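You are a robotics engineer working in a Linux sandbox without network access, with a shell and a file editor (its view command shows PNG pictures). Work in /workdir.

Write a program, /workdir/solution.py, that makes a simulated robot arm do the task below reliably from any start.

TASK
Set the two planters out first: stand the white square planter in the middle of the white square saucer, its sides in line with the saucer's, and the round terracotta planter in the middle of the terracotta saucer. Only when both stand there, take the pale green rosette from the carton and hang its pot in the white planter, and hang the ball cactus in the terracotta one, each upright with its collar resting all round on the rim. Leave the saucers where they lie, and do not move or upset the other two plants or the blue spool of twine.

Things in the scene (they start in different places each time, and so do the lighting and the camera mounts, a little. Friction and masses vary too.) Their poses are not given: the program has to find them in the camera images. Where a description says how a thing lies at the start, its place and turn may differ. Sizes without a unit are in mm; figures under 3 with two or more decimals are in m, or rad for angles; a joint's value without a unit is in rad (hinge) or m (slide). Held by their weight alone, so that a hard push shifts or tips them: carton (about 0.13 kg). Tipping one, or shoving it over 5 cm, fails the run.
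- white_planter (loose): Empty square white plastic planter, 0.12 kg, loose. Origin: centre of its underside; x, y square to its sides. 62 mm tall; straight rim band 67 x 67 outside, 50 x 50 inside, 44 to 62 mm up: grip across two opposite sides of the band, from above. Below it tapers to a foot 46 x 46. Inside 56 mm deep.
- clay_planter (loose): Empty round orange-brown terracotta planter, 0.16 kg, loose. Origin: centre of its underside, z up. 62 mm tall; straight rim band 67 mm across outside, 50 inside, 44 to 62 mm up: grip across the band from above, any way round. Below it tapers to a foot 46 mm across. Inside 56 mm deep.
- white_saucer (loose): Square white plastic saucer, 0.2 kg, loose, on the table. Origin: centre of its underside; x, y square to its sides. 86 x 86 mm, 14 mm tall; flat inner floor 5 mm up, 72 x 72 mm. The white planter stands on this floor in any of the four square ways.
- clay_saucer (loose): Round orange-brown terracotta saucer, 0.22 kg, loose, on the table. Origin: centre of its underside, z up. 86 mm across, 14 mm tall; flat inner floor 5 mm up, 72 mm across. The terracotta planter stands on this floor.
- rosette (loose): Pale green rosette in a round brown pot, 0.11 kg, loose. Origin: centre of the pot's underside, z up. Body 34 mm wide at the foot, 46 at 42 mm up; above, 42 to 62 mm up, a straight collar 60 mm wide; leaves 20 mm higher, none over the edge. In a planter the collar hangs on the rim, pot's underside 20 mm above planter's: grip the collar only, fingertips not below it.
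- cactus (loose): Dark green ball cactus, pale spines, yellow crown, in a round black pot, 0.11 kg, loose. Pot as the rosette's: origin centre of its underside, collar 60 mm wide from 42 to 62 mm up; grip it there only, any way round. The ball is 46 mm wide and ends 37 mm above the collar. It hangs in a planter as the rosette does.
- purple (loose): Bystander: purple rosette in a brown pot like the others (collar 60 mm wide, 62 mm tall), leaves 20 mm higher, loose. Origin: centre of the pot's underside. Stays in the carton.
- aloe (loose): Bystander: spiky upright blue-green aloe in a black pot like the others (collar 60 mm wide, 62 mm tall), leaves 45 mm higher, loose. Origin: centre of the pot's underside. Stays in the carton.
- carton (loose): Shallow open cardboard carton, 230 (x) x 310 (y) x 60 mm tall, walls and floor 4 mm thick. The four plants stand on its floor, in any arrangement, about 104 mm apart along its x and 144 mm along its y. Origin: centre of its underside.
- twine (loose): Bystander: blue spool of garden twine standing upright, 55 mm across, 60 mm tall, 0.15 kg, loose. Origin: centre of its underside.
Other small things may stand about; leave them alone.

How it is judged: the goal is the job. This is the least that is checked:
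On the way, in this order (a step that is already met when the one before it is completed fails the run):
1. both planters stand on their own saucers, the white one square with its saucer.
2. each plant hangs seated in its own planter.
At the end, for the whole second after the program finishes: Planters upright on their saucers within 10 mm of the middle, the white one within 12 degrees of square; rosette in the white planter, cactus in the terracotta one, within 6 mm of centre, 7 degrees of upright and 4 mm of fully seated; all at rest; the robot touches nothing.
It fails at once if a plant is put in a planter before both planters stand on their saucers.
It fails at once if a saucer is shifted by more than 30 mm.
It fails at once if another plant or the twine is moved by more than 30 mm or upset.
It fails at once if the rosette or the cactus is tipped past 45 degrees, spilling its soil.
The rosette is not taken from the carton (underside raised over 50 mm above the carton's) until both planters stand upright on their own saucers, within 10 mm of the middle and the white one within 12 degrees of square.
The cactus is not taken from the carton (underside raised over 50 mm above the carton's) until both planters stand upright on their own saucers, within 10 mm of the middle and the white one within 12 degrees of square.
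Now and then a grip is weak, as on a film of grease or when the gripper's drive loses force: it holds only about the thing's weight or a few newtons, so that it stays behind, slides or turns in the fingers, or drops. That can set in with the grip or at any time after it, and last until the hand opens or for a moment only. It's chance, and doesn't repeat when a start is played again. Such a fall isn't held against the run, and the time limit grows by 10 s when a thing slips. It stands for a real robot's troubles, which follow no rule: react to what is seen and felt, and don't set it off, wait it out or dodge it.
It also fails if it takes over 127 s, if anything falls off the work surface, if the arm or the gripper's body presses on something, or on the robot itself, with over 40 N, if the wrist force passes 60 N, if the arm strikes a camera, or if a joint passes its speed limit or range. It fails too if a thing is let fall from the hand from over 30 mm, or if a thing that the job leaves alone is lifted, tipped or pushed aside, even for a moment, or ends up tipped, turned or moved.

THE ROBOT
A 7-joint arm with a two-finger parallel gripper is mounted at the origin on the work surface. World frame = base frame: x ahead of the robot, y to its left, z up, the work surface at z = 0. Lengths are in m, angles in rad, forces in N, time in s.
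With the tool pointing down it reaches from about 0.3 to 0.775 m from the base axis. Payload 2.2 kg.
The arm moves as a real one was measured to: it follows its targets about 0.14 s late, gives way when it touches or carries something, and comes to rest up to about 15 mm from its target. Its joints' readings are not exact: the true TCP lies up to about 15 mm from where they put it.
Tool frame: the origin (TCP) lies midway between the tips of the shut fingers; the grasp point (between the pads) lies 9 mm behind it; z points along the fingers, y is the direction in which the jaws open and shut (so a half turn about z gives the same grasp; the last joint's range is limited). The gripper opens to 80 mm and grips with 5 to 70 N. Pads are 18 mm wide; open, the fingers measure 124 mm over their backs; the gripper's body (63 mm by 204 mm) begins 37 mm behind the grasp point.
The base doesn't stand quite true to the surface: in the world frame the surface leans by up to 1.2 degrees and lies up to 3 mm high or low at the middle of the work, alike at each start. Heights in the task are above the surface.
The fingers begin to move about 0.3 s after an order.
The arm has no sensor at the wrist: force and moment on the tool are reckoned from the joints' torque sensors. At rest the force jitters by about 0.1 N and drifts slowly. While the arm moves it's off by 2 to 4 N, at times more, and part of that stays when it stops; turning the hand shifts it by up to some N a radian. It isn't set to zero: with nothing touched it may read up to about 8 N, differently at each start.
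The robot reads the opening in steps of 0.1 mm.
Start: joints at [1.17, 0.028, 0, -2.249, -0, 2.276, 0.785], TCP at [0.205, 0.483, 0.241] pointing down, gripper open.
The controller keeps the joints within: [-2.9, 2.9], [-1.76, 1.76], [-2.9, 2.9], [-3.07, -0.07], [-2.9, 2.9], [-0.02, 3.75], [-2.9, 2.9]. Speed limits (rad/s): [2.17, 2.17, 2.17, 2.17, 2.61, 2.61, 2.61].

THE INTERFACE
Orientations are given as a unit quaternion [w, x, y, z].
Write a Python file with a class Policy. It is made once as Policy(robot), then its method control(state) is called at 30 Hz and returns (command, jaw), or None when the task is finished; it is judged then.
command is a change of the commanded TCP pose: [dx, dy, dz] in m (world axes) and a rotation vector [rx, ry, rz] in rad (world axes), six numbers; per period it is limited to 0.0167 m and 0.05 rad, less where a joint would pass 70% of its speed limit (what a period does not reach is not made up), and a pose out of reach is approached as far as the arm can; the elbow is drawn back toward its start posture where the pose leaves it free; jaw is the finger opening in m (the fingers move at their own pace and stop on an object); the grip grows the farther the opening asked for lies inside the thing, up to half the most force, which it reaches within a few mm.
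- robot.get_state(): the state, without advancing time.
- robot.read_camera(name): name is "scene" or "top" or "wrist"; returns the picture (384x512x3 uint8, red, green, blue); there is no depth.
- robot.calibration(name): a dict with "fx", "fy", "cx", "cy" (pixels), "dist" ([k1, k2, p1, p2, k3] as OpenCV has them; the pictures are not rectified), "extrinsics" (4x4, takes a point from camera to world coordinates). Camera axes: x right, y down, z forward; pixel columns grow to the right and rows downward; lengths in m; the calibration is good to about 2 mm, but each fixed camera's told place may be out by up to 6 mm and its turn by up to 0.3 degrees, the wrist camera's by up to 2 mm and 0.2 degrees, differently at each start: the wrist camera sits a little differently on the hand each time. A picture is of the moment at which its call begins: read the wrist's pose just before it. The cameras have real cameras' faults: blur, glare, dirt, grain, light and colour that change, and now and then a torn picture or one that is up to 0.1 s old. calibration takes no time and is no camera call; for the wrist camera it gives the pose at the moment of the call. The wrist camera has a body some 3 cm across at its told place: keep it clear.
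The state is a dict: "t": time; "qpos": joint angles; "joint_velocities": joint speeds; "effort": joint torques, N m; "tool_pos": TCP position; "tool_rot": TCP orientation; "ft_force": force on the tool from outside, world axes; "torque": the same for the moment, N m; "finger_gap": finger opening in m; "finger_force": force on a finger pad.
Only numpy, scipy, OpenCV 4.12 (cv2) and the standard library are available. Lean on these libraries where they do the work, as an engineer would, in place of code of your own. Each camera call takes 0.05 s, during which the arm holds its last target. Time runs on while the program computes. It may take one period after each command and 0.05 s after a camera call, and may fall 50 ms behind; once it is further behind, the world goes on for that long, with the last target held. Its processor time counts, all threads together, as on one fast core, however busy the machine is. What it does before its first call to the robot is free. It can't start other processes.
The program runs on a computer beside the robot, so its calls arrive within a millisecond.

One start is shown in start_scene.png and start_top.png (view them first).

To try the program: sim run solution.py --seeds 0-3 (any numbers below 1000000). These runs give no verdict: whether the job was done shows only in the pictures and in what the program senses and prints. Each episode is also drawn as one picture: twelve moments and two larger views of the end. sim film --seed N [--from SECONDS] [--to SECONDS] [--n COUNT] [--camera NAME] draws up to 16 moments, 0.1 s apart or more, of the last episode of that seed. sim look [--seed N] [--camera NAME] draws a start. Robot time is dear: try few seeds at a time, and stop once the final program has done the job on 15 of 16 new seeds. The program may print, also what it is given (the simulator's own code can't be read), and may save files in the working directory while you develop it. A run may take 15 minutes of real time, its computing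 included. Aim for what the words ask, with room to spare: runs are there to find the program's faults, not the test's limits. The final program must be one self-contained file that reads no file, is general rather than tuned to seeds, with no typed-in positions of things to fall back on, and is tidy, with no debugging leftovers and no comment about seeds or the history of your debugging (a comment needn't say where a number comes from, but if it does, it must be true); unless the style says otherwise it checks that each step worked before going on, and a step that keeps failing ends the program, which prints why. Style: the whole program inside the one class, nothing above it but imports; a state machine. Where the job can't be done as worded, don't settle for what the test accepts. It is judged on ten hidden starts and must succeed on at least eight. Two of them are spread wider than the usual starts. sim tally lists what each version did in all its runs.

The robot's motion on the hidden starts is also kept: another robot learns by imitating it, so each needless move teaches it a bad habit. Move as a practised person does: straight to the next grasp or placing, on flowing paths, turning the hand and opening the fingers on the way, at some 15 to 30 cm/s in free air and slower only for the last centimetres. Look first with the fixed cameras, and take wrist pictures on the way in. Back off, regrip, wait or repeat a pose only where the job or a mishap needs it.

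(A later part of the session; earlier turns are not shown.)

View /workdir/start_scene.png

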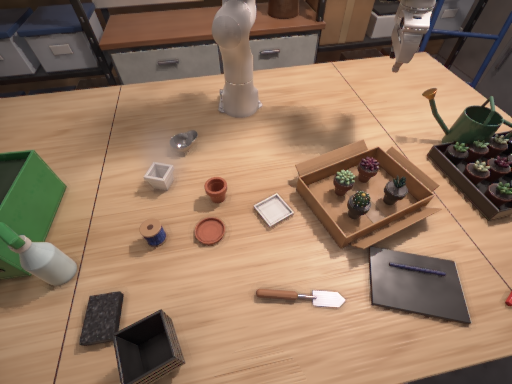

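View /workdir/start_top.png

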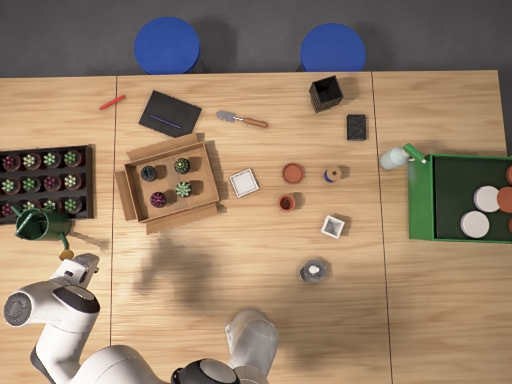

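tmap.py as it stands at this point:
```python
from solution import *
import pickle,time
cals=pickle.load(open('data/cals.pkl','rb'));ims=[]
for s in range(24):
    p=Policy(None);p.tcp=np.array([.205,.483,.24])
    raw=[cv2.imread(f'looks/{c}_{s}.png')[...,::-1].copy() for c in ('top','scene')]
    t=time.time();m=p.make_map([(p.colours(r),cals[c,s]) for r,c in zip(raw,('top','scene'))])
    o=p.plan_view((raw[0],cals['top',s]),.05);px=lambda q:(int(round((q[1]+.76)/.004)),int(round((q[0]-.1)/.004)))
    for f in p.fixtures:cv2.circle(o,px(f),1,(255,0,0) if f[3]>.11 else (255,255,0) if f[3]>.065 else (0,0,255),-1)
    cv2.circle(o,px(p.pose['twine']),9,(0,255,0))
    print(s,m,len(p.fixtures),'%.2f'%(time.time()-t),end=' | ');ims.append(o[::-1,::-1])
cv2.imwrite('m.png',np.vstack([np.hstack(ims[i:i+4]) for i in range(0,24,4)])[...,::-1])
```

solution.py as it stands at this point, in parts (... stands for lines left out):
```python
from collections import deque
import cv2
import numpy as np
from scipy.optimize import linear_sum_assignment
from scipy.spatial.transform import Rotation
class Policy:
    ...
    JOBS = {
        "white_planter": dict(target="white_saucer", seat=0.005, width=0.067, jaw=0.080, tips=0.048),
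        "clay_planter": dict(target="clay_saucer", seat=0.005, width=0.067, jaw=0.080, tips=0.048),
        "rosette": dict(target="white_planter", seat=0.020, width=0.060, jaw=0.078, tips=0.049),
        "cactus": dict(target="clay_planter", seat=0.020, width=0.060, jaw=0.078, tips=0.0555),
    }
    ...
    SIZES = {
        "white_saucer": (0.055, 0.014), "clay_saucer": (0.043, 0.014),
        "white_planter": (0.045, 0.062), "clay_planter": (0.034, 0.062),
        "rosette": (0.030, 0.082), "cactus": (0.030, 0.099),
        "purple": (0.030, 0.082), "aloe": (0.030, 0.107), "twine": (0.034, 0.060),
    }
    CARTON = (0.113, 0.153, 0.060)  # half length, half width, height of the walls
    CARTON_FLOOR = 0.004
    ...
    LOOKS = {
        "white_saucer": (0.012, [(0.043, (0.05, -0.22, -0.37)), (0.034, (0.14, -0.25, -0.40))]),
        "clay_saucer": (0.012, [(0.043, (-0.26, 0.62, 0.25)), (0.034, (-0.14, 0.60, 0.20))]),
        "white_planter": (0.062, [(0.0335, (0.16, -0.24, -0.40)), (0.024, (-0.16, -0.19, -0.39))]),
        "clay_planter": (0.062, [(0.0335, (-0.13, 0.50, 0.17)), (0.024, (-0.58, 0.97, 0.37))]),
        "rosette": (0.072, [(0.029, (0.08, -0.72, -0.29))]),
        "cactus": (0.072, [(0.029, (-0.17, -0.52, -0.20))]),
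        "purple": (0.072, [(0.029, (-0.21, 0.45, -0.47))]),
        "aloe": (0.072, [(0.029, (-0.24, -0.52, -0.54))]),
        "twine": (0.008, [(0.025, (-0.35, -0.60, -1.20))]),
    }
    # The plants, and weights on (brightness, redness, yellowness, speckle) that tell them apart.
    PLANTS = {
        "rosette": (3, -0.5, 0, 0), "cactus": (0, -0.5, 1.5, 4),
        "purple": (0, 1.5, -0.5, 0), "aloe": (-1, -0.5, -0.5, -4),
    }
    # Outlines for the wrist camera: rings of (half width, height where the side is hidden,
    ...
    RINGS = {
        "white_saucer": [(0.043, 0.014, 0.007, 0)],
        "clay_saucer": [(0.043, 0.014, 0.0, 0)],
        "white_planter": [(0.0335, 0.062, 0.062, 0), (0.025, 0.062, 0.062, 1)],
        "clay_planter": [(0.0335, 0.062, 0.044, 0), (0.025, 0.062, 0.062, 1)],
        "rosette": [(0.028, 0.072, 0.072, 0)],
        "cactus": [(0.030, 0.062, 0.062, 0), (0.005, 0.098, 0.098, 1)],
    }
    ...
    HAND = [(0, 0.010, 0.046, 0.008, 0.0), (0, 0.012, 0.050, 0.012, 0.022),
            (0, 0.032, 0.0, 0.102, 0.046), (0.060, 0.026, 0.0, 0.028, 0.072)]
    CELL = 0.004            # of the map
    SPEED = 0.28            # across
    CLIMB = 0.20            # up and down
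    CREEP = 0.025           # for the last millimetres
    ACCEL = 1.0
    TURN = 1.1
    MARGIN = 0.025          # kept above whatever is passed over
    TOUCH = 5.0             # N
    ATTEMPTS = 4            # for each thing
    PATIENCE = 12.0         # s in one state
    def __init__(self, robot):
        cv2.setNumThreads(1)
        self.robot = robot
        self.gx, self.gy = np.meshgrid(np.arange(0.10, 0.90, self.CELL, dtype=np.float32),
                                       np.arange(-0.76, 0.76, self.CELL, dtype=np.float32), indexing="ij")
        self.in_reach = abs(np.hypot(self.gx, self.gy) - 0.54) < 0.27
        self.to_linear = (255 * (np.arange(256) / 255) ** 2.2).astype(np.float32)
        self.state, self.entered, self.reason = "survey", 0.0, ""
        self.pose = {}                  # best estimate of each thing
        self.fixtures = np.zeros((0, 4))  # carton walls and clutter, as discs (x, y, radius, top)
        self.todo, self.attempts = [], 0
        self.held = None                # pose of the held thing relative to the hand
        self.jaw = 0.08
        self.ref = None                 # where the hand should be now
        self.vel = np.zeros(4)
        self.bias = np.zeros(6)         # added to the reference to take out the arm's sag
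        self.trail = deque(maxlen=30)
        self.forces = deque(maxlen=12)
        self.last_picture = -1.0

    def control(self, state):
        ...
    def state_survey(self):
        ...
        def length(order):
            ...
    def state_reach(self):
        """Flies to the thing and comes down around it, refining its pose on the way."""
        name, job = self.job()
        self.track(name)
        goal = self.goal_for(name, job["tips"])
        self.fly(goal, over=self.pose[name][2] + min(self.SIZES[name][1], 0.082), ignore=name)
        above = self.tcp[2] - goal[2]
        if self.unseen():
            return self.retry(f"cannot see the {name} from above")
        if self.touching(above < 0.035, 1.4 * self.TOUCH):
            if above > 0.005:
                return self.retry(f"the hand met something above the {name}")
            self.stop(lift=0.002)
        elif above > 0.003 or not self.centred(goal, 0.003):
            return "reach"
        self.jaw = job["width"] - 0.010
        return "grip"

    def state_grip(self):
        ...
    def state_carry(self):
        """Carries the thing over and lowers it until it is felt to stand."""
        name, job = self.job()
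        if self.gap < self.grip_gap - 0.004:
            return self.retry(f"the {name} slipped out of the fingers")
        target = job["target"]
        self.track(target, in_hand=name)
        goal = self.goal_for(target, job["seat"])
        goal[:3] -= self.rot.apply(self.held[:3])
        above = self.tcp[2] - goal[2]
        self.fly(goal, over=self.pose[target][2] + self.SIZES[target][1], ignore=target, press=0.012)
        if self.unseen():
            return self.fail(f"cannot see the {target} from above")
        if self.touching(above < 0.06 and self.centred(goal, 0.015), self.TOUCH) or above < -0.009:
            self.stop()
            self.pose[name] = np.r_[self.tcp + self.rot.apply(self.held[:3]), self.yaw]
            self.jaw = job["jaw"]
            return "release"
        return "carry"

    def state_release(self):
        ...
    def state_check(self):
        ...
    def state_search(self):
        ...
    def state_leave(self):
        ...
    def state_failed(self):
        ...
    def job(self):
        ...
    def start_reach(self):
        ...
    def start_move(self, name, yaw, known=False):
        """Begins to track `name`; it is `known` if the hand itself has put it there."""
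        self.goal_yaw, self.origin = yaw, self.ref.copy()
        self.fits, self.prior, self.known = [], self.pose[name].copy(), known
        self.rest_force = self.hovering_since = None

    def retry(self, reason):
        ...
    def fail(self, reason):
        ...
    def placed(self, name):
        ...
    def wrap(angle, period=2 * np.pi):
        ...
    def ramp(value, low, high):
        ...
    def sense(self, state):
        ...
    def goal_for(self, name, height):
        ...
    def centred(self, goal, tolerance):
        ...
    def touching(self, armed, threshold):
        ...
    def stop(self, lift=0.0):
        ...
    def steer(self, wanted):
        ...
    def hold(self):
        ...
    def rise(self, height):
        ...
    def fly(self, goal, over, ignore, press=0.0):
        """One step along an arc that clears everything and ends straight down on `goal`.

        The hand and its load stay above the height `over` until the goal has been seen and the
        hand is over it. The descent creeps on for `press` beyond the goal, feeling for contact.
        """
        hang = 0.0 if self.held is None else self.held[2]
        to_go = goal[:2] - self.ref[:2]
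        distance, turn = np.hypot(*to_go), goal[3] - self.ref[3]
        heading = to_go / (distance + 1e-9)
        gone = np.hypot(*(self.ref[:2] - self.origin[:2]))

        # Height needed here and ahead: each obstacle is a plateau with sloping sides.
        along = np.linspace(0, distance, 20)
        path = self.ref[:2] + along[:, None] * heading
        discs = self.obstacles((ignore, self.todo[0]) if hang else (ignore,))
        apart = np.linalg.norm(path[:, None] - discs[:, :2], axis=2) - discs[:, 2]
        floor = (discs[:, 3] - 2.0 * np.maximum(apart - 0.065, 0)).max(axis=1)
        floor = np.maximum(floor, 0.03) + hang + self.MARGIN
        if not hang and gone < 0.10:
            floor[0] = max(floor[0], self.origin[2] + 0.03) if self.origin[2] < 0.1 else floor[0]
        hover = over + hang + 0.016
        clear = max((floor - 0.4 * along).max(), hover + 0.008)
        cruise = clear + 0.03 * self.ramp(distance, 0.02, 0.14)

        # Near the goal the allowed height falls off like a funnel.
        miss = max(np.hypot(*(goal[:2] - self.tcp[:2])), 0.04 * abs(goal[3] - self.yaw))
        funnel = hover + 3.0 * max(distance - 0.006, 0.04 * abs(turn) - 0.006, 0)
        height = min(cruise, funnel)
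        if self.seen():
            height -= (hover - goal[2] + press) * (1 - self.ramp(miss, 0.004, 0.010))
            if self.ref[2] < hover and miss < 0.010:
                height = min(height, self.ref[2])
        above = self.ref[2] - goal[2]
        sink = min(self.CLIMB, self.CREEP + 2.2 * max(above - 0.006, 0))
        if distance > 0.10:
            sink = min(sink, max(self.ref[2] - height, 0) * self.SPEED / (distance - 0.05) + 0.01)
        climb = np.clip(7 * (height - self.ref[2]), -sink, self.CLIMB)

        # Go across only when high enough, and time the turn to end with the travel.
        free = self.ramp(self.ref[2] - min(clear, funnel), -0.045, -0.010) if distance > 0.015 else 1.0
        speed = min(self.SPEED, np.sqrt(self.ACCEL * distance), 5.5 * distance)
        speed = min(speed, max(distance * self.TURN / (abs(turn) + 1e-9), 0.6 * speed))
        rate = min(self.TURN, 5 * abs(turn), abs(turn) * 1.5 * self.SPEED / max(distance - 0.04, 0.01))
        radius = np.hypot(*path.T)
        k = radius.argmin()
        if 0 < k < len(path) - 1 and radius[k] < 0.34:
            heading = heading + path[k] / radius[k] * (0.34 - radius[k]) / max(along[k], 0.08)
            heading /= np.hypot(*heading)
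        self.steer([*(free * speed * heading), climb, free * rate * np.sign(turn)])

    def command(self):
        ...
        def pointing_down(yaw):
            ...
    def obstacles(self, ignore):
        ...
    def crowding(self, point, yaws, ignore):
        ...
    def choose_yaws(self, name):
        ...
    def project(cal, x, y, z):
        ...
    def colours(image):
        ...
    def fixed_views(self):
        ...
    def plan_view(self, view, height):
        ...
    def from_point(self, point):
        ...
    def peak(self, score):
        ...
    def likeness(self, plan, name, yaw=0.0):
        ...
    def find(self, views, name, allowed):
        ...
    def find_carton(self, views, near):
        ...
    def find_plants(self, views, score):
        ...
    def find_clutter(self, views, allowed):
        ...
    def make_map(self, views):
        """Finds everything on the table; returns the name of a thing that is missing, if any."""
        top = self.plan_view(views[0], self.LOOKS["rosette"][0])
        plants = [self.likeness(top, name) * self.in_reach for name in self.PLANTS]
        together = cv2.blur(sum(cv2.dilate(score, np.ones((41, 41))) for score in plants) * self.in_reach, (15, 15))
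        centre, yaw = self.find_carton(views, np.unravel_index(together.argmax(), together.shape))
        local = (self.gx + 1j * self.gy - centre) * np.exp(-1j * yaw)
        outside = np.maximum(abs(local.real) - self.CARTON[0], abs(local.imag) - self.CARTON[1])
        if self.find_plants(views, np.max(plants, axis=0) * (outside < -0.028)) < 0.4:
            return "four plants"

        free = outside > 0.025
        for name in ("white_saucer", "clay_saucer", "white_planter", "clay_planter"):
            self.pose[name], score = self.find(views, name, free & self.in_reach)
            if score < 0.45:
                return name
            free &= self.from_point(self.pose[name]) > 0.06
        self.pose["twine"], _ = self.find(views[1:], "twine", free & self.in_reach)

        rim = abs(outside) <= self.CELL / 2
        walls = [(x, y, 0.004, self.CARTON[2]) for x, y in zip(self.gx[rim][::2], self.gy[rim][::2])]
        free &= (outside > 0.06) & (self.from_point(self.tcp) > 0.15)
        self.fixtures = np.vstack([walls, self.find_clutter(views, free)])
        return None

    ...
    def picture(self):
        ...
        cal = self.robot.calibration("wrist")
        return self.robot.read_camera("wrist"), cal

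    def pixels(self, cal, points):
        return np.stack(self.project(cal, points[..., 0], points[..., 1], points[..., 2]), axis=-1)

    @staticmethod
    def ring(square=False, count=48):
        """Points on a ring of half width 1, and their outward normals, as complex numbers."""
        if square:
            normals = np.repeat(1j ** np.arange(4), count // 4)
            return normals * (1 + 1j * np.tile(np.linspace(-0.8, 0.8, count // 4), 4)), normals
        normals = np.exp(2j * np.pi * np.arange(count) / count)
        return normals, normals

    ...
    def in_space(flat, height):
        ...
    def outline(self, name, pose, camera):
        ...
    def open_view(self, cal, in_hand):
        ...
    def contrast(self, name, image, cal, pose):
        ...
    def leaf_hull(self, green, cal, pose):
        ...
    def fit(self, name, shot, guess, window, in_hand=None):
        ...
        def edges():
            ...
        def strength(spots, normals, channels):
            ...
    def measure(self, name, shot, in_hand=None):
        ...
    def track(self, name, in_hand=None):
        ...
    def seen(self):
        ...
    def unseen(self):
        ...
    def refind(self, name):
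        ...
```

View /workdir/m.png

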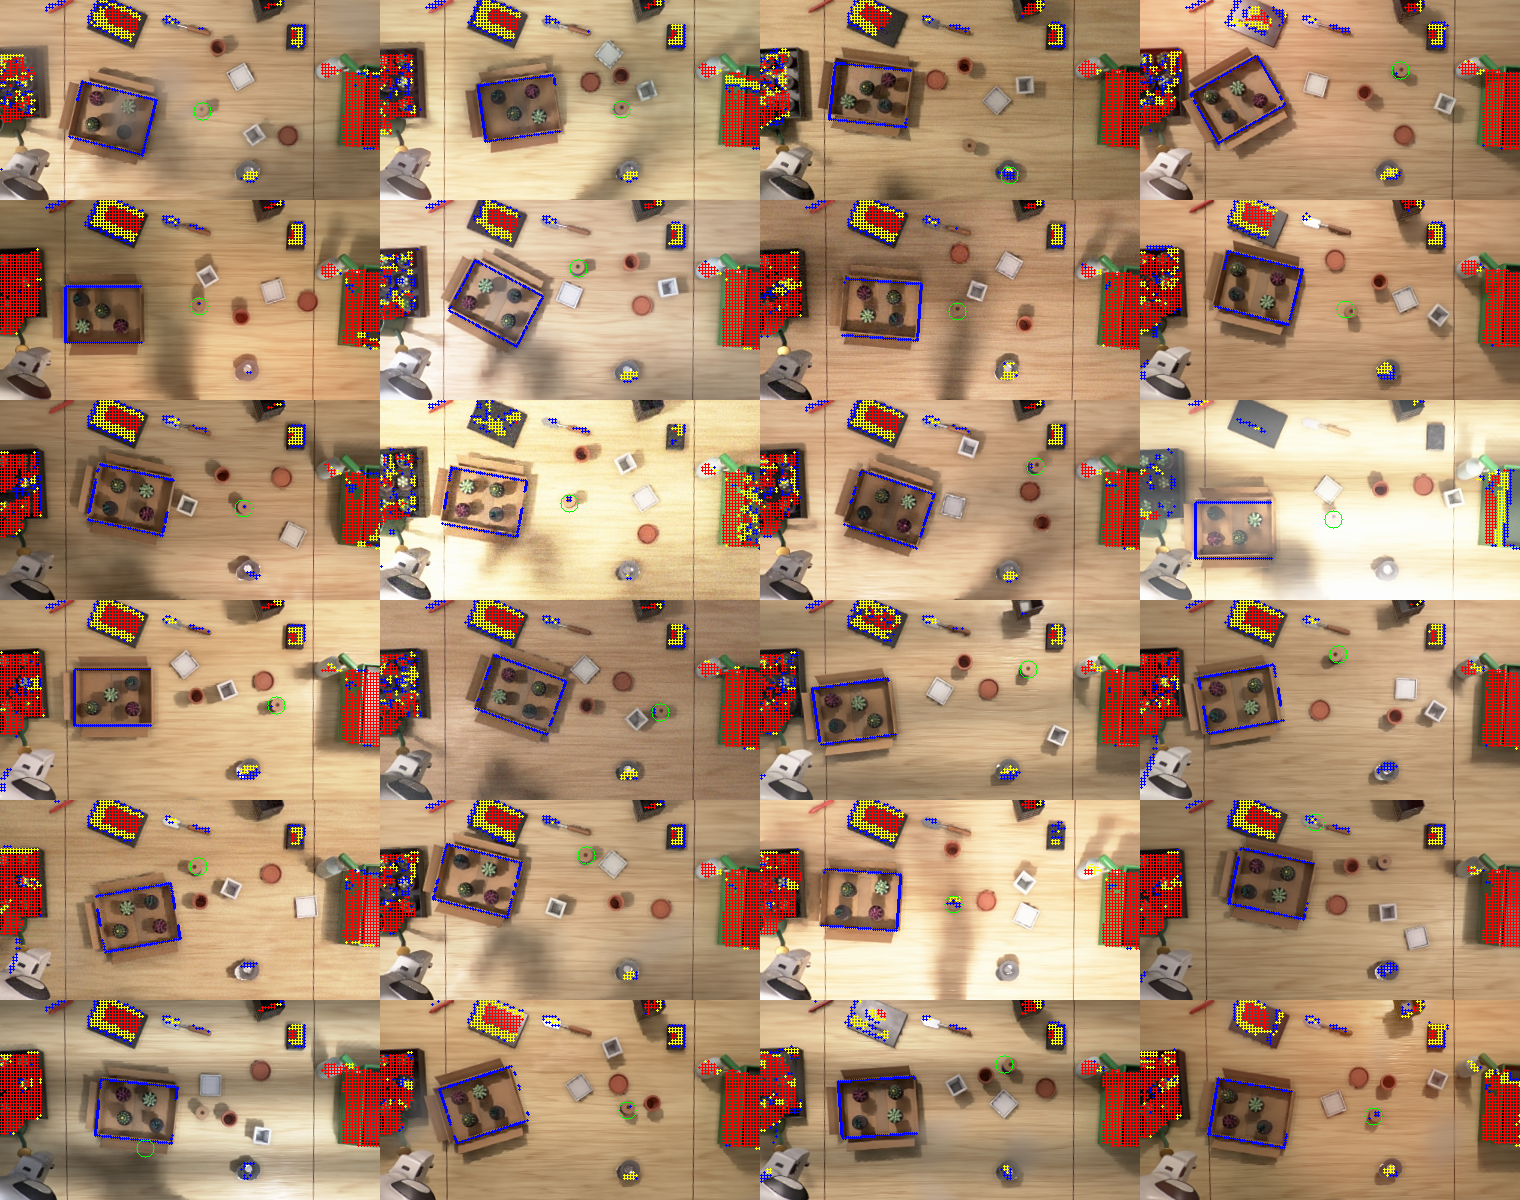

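```bash
cd /workdir; python3 - <<'E'
s=open('solution.py').read()
s=s.replace('''        "twine": (0.008, [(0.025, (-0.35, -0.60, -1.20))]),\n''','')
s=s.replace('''        self.pose["twine"], _ = self.find(views[1:], "twine", free & self.in_reach)

        rim = abs(outside) <= self.CELL / 2
        walls = [(x, y, 0.004, self.CARTON[2]) for x, y in zip(self.gx[rim][::2], self.gy[rim][::2])]
''','''        blue = cv2.blur(-self.plan_view(views[1], 0.008)[..., 2], (9, 9))
        self.pose["twine"] = np.r_[self.peak(np.where(free & self.in_reach, blue, -np.inf))[0], 0.0, 0.0]

        unit = self.ring(square=True, count=120, extent=1.0)[0]
        rim = centre + (unit.real * self.CARTON[0] + 1j * unit.imag * self.CARTON[1]) * np.exp(1j * yaw)
        walls = [(point.real, point.imag, 0.004, self.CARTON[2]) for point in rim]
''')
s=s.replace("def ring(square=False, count=48):","def ring(square=False, count=48, extent=0.8):").replace("np.linspace(-0.8, 0.8,","np.linspace(-extent, extent,")
s=s.replace("np.maximum(floor, 0.03)",'np.maximum(floor, 0.055)')
open('solution.py','w').write(s)
E
python3 tmap.py >/dev/null
cat > run.sh <<'E'
cat solution.py hook.py $2 > dev.py; sim run dev.py --seeds $1
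E
bash run.sh 0
```

View /workdir/m.png

```text
seed 0: ran (1.88 s, 0.48 s of it while the program computed)
  peaks (forces smoothed over 0.04 s; joint_speed as a share of its limit): {'wrist_N': 0.02, 'joint_speed': 0.0}
  printed:
    Traceback (most recent call last):
      File "/workdir/dev.py", line 812, in control
        try: c=super().control(st)
               ~~~~~~~~~~~~~~~^^^^
      File "/workdir/dev.py", line 113, in control
        return None if self.state == "done" else (self.command(), self.jaw)
                                                  ~~~~~~~~~~~~^^
      File "/workdir/dev.py", line 410, in command
        self.bias = np.clip(self.bias + gain * self.dt * np.clip(error, -limit / 3, limit / 3), -limit, limit)
                                               ^^^^^^^
    AttributeError: 'Policy' object has no attribute 'dt'. Did you mean: 'st'?
    
    log 1799220125166525571
1 run
```

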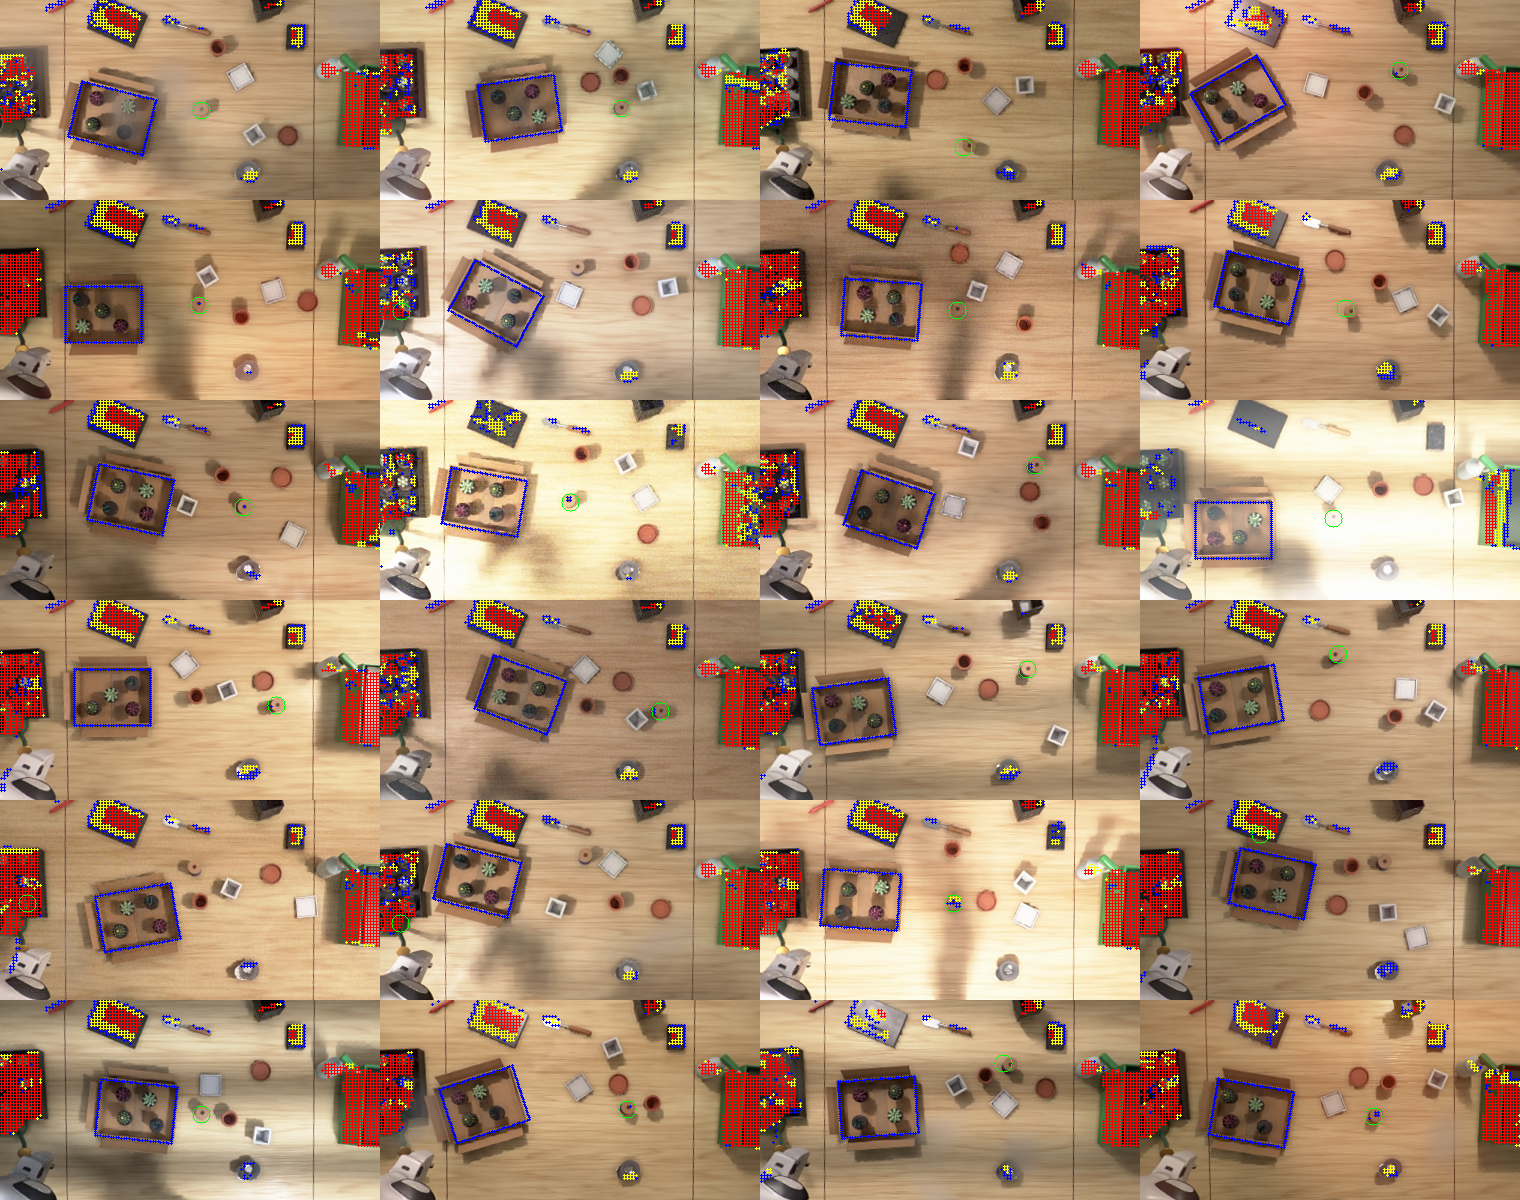

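```bash
cd /workdir; python3 - <<'E'
s=open('solution.py').read()
s=s.replace('''        blue = cv2.blur(-self.plan_view(views[1], 0.008)[..., 2], (9, 9))
        self.pose["twine"] = np.r_[self.peak(np.where(free & self.in_reach, blue, -np.inf))[0], 0.0, 0.0]
''','''        blue = cv2.blur(-self.plan_view(views[1], 0.008)[..., 2], (7, 7))
        spots = cv2.morphologyEx(blue, cv2.MORPH_TOPHAT, np.ones((17, 17)))
        self.pose["twine"] = np.r_[self.peak(spots * free * self.in_reach)[0], 0.0, 0.0]
''')
s=s.replace("        self.vel = np.zeros(4)\n","        self.vel, self.dt = np.zeros(4), 1 / 30\n")
open('solution.py','w').write(s)
E
cat > mock.py <<'E'
from solution import *
import pickle,sys
cals=pickle.load(open('data/cals.pkl','rb'))
np.set_printoptions(precision=1,suppress=True,linewidth=200)
class M:
    def __init__(m,s):
        m.s=s;m.t=0;m.c=np.array([.205,.483,.241]);m.R=Rotation.from_euler('xz',[np.pi,1.17]);m.p=m.c.copy();m.r=m.R;m.h=[(-1,m.c.copy(),m.R,.08)];m.gap=.08;m.true=None;m.held=None;m.f=0;m.sq=0;m.log=[]
    def adv(m,dt):
        for _ in range(round(dt*60)):
            m.t+=1/60;_,c,R,_=[h for h in m.h[-20:] if h[0]<=m.t-.12][-1] if m.t>.2 else m.h[0];j=([m.h[0]]+[h for h in m.h[-30:] if h[0]<=m.t-.3])[-1][3]
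            c=c+[.004,-.005,-.003];m.p+=(c-m.p)*.22;m.r=Rotation.from_rotvec((R*m.r.inv()).as_rotvec()*.22)*m.r
            m.gap+=np.clip(j-m.gap,-.1/60,.1/60);m.f=m.sq=0
            if m.true:
                for n,J in Policy.JOBS.items():
                    o=m.true[n]
                    if (m.held and m.held[0]==n or np.linalg.norm(o[:3]+[0,0,.05]-m.p)<.012) and m.gap<=J['width']:
                        m.gap=J['width'];m.sq=35
                        if not m.held:m.held=(n,o[:3]-m.p,o[3]-m.r.as_euler('zyx')[0]*-1)
                if m.held and not m.sq:m.held=None
                if m.held:
                    n,d,a=m.held;J=Policy.JOBS[n];T=m.true[J['target']]
                    if np.hypot(*(m.p-T[:3])[:2])<.02 and m.p[2]+d[2]<T[2]+J['seat']:
                        m.p[2]=T[2]+J['seat']-d[2];m.f=(m.p[2]-c[2])*1500
                    m.true[n]=np.r_[m.p+d,a-m.r.as_euler('zyx')[0]]
                    for k,o in m.true.items():
                        if k not in(n,J['target']) and m.true[n][2]<o[2]+Policy.SIZES[k][1]:m.cl=min(m.cl,(np.hypot(*(o-m.true[n])[:2])-.034-Policy.SIZES[k][0]),)
            m.log.append((m.t,*m.p))
    def read_camera(m,c):
        m.adv(.05);return None if c=='wrist' else cv2.imread(f'looks/{c}_{m.s}.png')[...,::-1].copy()
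    def calibration(m,c):return None if c=='wrist' else cals[c,m.s]
    def st(m):return dict(t=m.t,tool_pos=m.p.copy(),tool_rot=m.r.as_quat(scalar_first=True),finger_gap=m.gap,finger_force=m.sq,ft_force=[0,0,m.f])
class P(Policy):
    def picture(s):
        s.snap={k:v.copy() for k,v in s.robot.true.items()};return super().picture()
    def fit(s,name,shot,guess,window,in_hand=None):return s.snap[name].copy(),np.diag([1e-6,1e-6,2e-6,1e-3])
ims=[]
for s in map(int,sys.argv[1:]):
    m=M(s);m.cl=1;p=P(m);ev=[];last=None
    while True:
        c=p.control(m.st())
        if m.true is None:m.true={k:v+[.008,-.006,.003,0] for k,v in p.pose.items()}
        if p.state!=last:ev.append('%s %.1f'%(p.state,m.t)+(' y%.0f/%.0f'%(np.degrees(p.goal_yaw),np.degrees(p.place_yaw)) if p.state=='reach' else ''));last=p.state
        if c is None:break
        m.c=m.c+c[0][:3];m.R=Rotation.from_rotvec(c[0][3:])*m.R;m.h.append((m.t,m.c,m.R,c[1]));m.adv(1/30)
    print(s,'clear %.0f'%(m.cl*1e3),[e for e in ev if len(sys.argv)<5 or e[:3] in('rea','don','sea')])
    L=np.array(m.log);im=np.full((330,1900,3),255,'u1');d=np.r_[0,np.cumsum(np.hypot(*np.diff(L[:,1:3],axis=0).T))]
    cv2.polylines(im,[np.c_[d*600,180-L[:,3]*600].astype('i4')],0,(0,0,0));v=np.linalg.norm(np.diff(L[:,1:],axis=0),axis=1)*60
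    cv2.polylines(im,[np.c_[L[1:,0]*55,325-v*400].astype('i4')],0,(0,0,255));ims.append(im)
cv2.imwrite('m2.png',np.vstack(ims[:4]))
E
python3 tmap.py >/dev/null; python3 mock.py 0 1 2
```

View /workdir/m2.png

View /workdir/m.png

```text
19.6 s: the rosette does not sit right on the white_planter
Traceback (most recent call last):
  File "/workdir/mock.py", line 40, in <module>
    c=p.control(m.st())
  File "/workdir/solution.py", line 108, in control
    following = getattr(self, "state_" + self.state)()
  File "/workdir/solution.py", line 224, in state_search
    if self.refind(name):
       ~~~~~~~~~~~^^^^^^
  File "/workdir/solution.py", line 792, in refind
    guess, score = self.find([(self.colours(shot[0]), shot[1])], name, allowed)
                               ~~~~~~~~~~~~^^^^^^^^^
  File "/workdir/solution.py", line 478, in colours
    log = cv2.log(image.astype(np.float32) + (0.12 * float(np.median(image[::8, ::8])) + 1))
                  ^^^^^^^^^^^^
AttributeError: 'NoneType' object has no attribute 'astype'
```

```text
The path /workdir/m2.png does not exist. Please provide a valid path.
```

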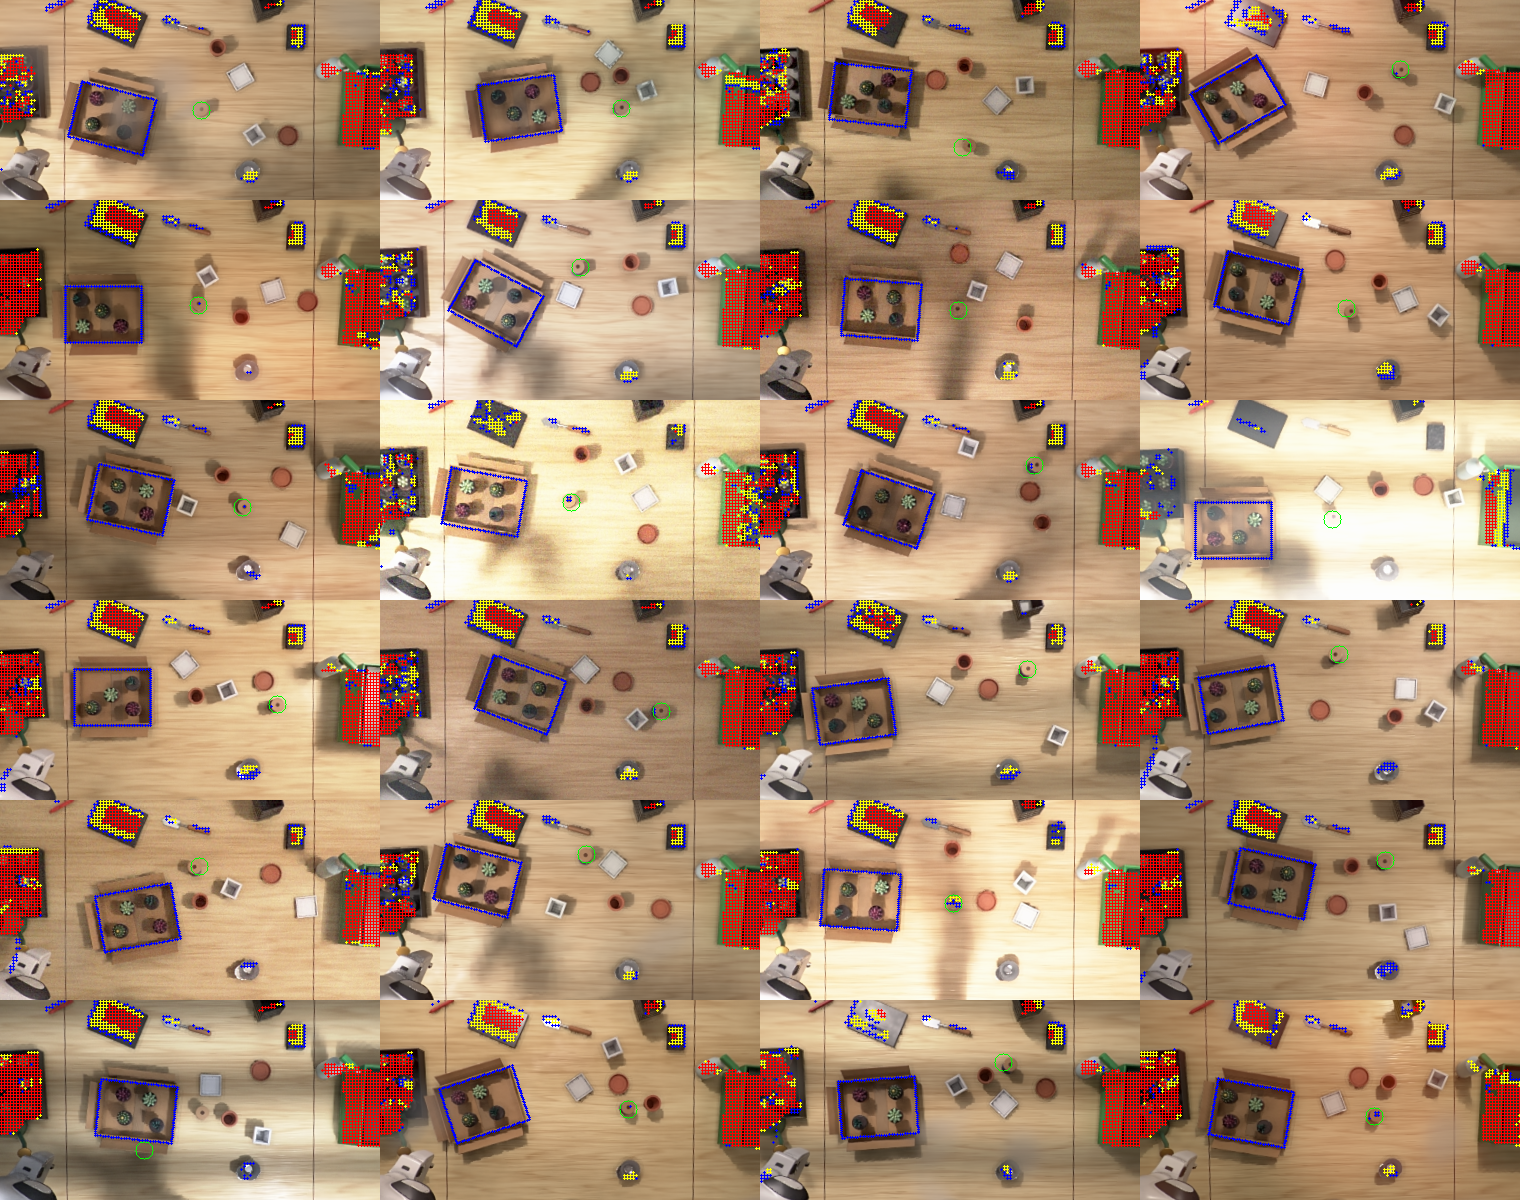

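```bash
cd /workdir; wc -l solution.py; sed -i 's/^        if c is None:break/        if p.state=="search":print(ev,p.pose[p.todo[0]]*1e3,m.true,len(p.fits));break\n&/' mock.py; python3 mock.py 0 1 2
```

View /workdir/m2.png

```text
796 solution.py
19.6 s: the rosette does not sit right on the white_planter
['reach 0.1 y43/43', 'grip 4.2', 'carry 4.6', 'release 8.1', 'check 8.5', 'reach 8.7 y34/34', 'grip 10.5', 'carry 10.9', 'release 13.7', 'check 14.1', 'reach 14.3 y4/4', 'grip 17.4', 'carry 17.9', 'release 17.9', 'check 18.3', 'search 19.6'] [476.  234.    7.    2.9] {'rosette': array([ 0.5,  0.2,  0. , -0. ]), 'cactus': array([0.4, 0.4, 0. , 0. ]), 'purple': array([0.5, 0.4, 0. , 0. ]), 'aloe': array([0.4, 0.2, 0. , 0. ]), 'white_saucer': array([ 0.6, -0.2,  0. ,  0.6]), 'clay_saucer': array([ 0.4, -0.4,  0. ,  0. ]), 'white_planter': array([ 0.6, -0.2,  0. ,  0.6]), 'clay_planter': array([ 0.4, -0.4,  0. , -0. ]), 'twine': array([ 0.5, -0.1,  0. ,  0. ])} 11
0 clear 33 ['reach 0.1 y43/43', 'grip 4.2', 'carry 4.6', 'release 8.1', 'check 8.5', 'reach 8.7 y34/34', 'grip 10.5', 'carry 10.9', 'release 13.7', 'check 14.1', 'reach 14.3 y4/4', 'grip 17.4', 'carry 17.9', 'release 17.9', 'check 18.3', 'search 19.6']
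17.6 s: the rosette does not sit right on the white_planter
['reach 0.1 y22/45', 'grip 4.5', 'carry 4.9', 'release 7.5', 'check 7.9', 'reach 8.1 y45/45', 'grip 9.7', 'carry 10.2', 'release 12.6', 'check 12.9', 'reach 13.1 y57/57', 'grip 15.4', 'carry 15.9', 'release 15.9', 'check 16.3', 'search 17.6'] [440.  114.    6.9  65.8] {'rosette': array([0.4, 0.1, 0. , 0. ]), 'cactus': array([0.5, 0.2, 0. , 0. ]), 'purple': array([0.5, 0.1, 0. , 0. ]), 'aloe': array([0.5, 0.3, 0. , 0. ]), 'white_saucer': array([ 0.7, -0.2,  0. ,  0.8]), 'clay_saucer': array([ 0.6, -0.1,  0. ,  0. ]), 'white_planter': array([ 0.7, -0.2,  0. ,  0.8]), 'clay_planter': array([ 0.6, -0.1,  0. ,  0. ]), 'twine': array([ 0.5, -0.2,  0. ,  0. ])} 11
1 clear 22 ['reach 0.1 y22/45', 'grip 4.5', 'carry 4.9', 'release 7.5', 'check 7.9', 'reach 8.1 y45/45', 'grip 9.7', 'carry 10.2', 'release 12.6', 'check 12.9', 'reach 13.1 y57/57', 'grip 15.4', 'carry 15.9', 'release 15.9', 'check 16.3', 'search 17.6']
18.0 s: the rosette does not sit right on the white_planter
['reach 0.1 y0/-45', 'grip 4.5', 'carry 4.9', 'release 7.4', 'check 7.7', 'reach 7.9 y-45/-45', 'grip 9.8', 'carry 10.3', 'release 12.6', 'check 13.0', 'reach 13.2 y-51/-51', 'grip 15.9', 'carry 16.4', 'release 16.4', 'check 16.8', 'search 18.0'] [496.  394.    7.  -52.7] {'rosette': array([ 0.5,  0.4,  0. , -0. ]), 'cactus': array([0.6, 0.3, 0. , 0. ]), 'purple': array([0.6, 0.2, 0. , 0. ]), 'aloe': array([0.5, 0.3, 0. , 0. ]), 'white_saucer': array([ 0.5, -0.2,  0. ,  0.8]), 'clay_saucer': array([0.6, 0.1, 0. , 0. ]), 'white_planter': array([ 0.5, -0.2,  0. , -0.8]), 'clay_planter': array([0.6, 0.1, 0. , 0. ]), 'twine': array([ 0.3, -0.1,  0. ,  0. ])} 11
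2 clear 30 ['reach 0.1 y0/-45', 'grip 4.5', 'carry 4.9', 'release 7.4', 'check 7.7', 'reach 7.9 y-45/-45', 'grip 9.8', 'carry 10.3', 'release 12.6', 'check 13.0', 'reach 13.2 y-51/-51', 'grip 15.9', 'carry 16.4', 'release 16.4', 'check 16.8', 'search 18.0']
```

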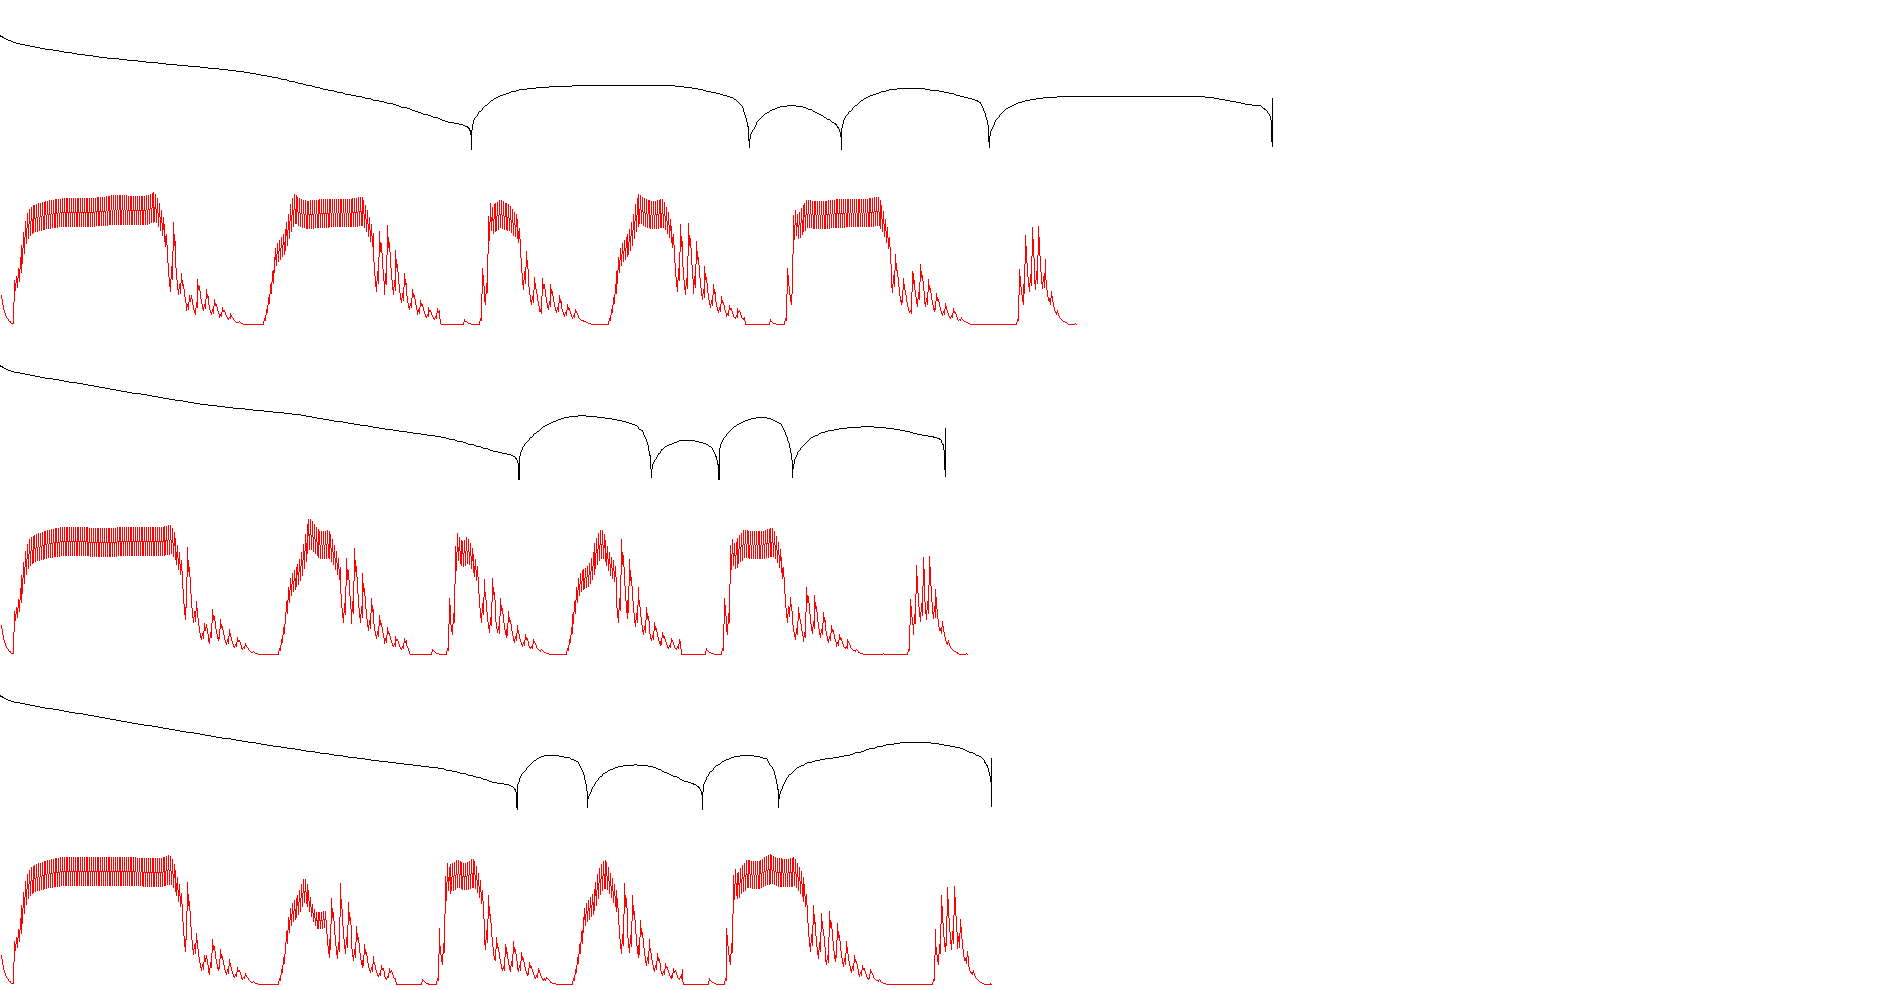

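```bash
cd /workdir; python3 - <<'E'
s=open('solution.py').read()
s=s.replace('''        if self.touching(above < 0.06 and self.centred(goal, 0.015), self.TOUCH) or above < -0.009:
''','''        arriving = above < 0.06 and self.centred(goal, 0.015)
        if self.touching(arriving, self.TOUCH) or (arriving and above < -0.009):
''')
s=s.replace('''        if not hang and gone < 0.10:
            floor[0] = max(floor[0], self.origin[2] + 0.03) if self.origin[2] < 0.1 else floor[0]
''','').replace("        gone = np.hypot(*(self.ref[:2] - self.origin[:2]))\n","")
s=s.replace("self.goal_yaw, self.origin = yaw, self.ref.copy()","self.goal_yaw = yaw")
s=s.replace("hover = over + hang + 0.016","hover = over + hang + (0.016 if self.seen() else 0.036)")
s=s.replace("-0.045, -0.010)","-0.034, -0.006)")
s=s.replace("self.peak(spots * free * self.in_reach)","self.peak(spots * free * self.in_reach * (outside > 0.04))")
s=s.replace("self.touching(above < 0.035, 1.4","self.touching(above < 0.05 and self.centred(goal, 0.015), 1.4")
open('solution.py','w').write(s)
E
python3 mock.py 0 1 2 3 4 5 6 7 8 && bash run.sh 0
```

```text
0 clear 33 ['reach 0.1 y43/43', 'reach 8.8 y34/34', 'reach 14.7 y4/4', 'reach 22.8 y28/28', 'done 33.3']
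1 clear 22 ['reach 0.1 y22/45', 'reach 8.4 y45/45', 'reach 13.7 y57/57', 'reach 20.8 y21/21', 'done 29.0']
2 clear 25 ['reach 0.1 y0/-45', 'reach 8.1 y-45/-45', 'reach 13.6 y-51/-51', 'reach 21.8 y69/69', 'done 30.2']
3 clear 32 ['reach 0.1 y43/43', 'reach 7.7 y-22/-11', 'reach 14.8 y-59/-59', 'reach 21.9 y1/1', 'done 31.6']
4 clear 30 ['reach 0.1 y34/22', 'reach 7.9 y11/11', 'reach 14.0 y-31/-31', 'reach 25.1 y41/11', 'done 35.9']
5 clear 29 ['reach 0.1 y-17/-17', 'reach 8.1 y-79/-22', 'reach 14.5 y-65/-65', 'reach 21.9 y19/19', 'done 30.5']
6 clear 20 ['reach 0.1 y-22/-34', 'reach 7.5 y-34/-34', 'reach 14.2 y-52/-52', 'reach 22.8 y2/2', 'done 31.2']
7 clear 36 ['reach 0.1 y45/22', 'reach 8.3 y23/23', 'reach 13.8 y29/29', 'reach 21.7 y35/35', 'done 30.9']
8 clear 26 ['reach 0.1 y68/68', 'reach 8.0 y43/43', 'reach 14.7 y38/38', 'reach 23.7 y-4/-4', 'done 34.1']
seed 0: stopped at 39.58 s: the program stopped with an error, or used up its computing time (39.58 s, 0.42 s of it while the program computed)
  peaks (forces smoothed over 0.04 s; joint_speed as a share of its limit): {'wrist_N': 8.49, 'joint_speed': 0.4}
  printed:
    Traceback (most recent call last):
      File "/workdir/dev.py", line 816, in control
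        pickle.dump(dict(L=s.L,S=s.S,F=s.F,fx=s.fx,fixtures=s.fixtures),open('data/r_%d.pkl'%s.id,'wb')); print('log',s.id)
        ~~~~~~~~~~~^^^^^^^^^^^^^^^^^^^^^^^^^^^^^^^^^^^^^^^^^^^^^^^^^^^^^^^^^^^^^^^^^^^^^^^^^^^^^^^^^^^^^
    OSError: [Errno 27] File too large
seed 0 drawn, picture: /workdir/pics/film_4_0.png
1 run
```

View /workdir/pics/film_4_0.png

```bash
cd /workdir; ls -la data; df -h . | tail -1
```

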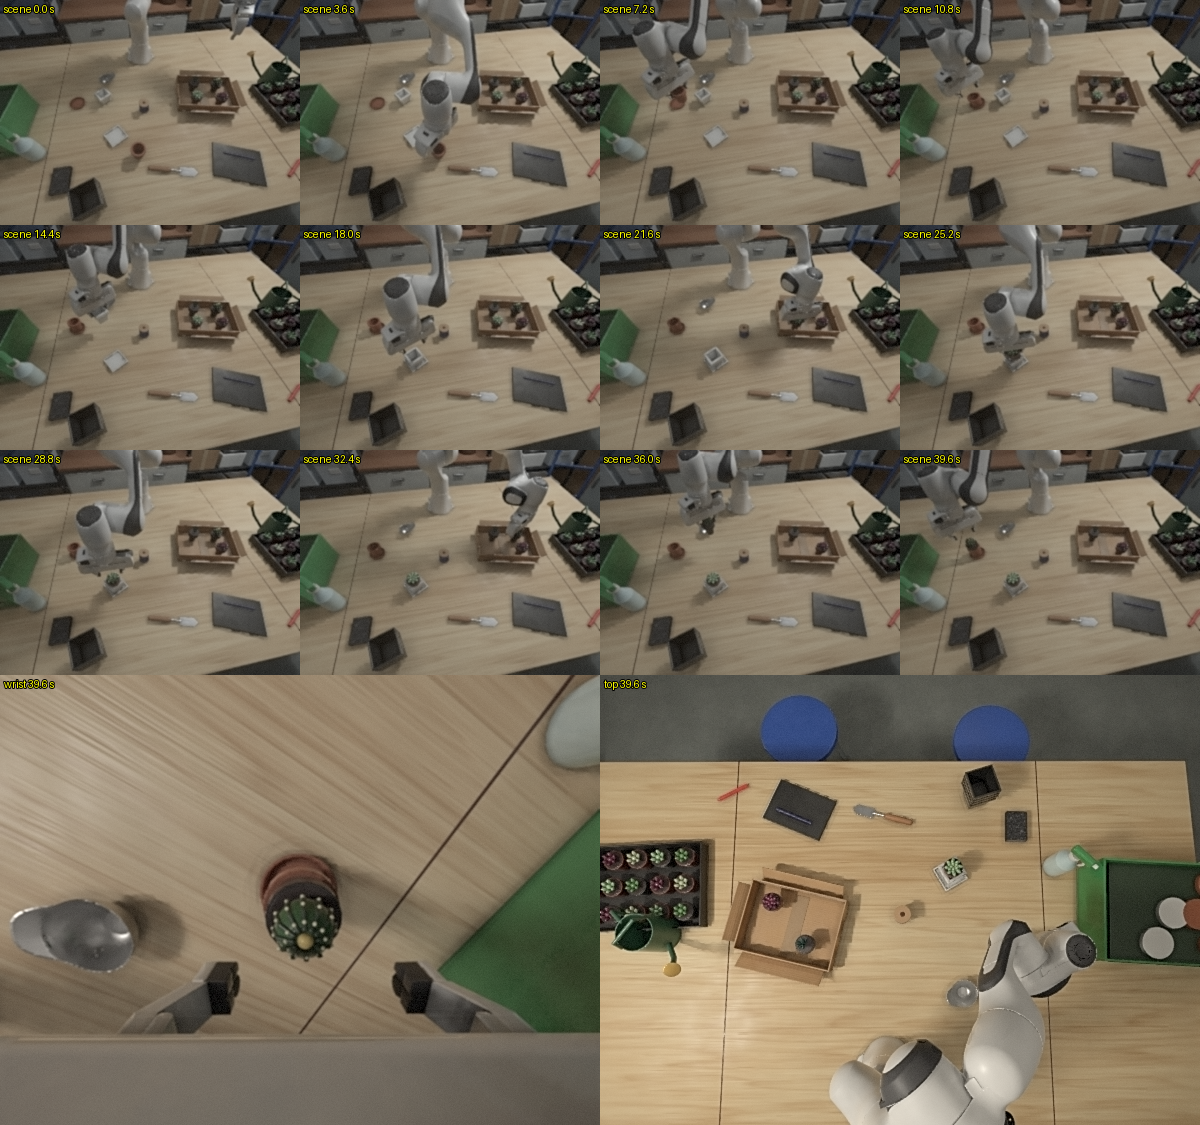

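```text
total 90904
drwxr-xr-x 2 agent agent     4096 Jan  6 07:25 .
drwxr-xr-x 5 agent agent     4096 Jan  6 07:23 ..
-rw-r--r-- 1 agent agent    21698 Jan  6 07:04 cals.pkl
-rw-r--r-- 1 agent agent  1771331 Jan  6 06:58 p0_1799218703590885345.pkl
-rw-r--r-- 1 agent agent 22933774 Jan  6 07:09 p1_1799219347428634744.pkl
-rw-r--r-- 1 agent agent  1211116 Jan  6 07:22 r_1799220125166525571.pkl
-rw-r--r-- 1 agent agent 67108864 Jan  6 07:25 r_1799220237075498425.pkl
-rw-r--r-- 1 agent agent    17118 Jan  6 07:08 res.pkl
/dev/vda        252G  2.5G   79G   4% /
```

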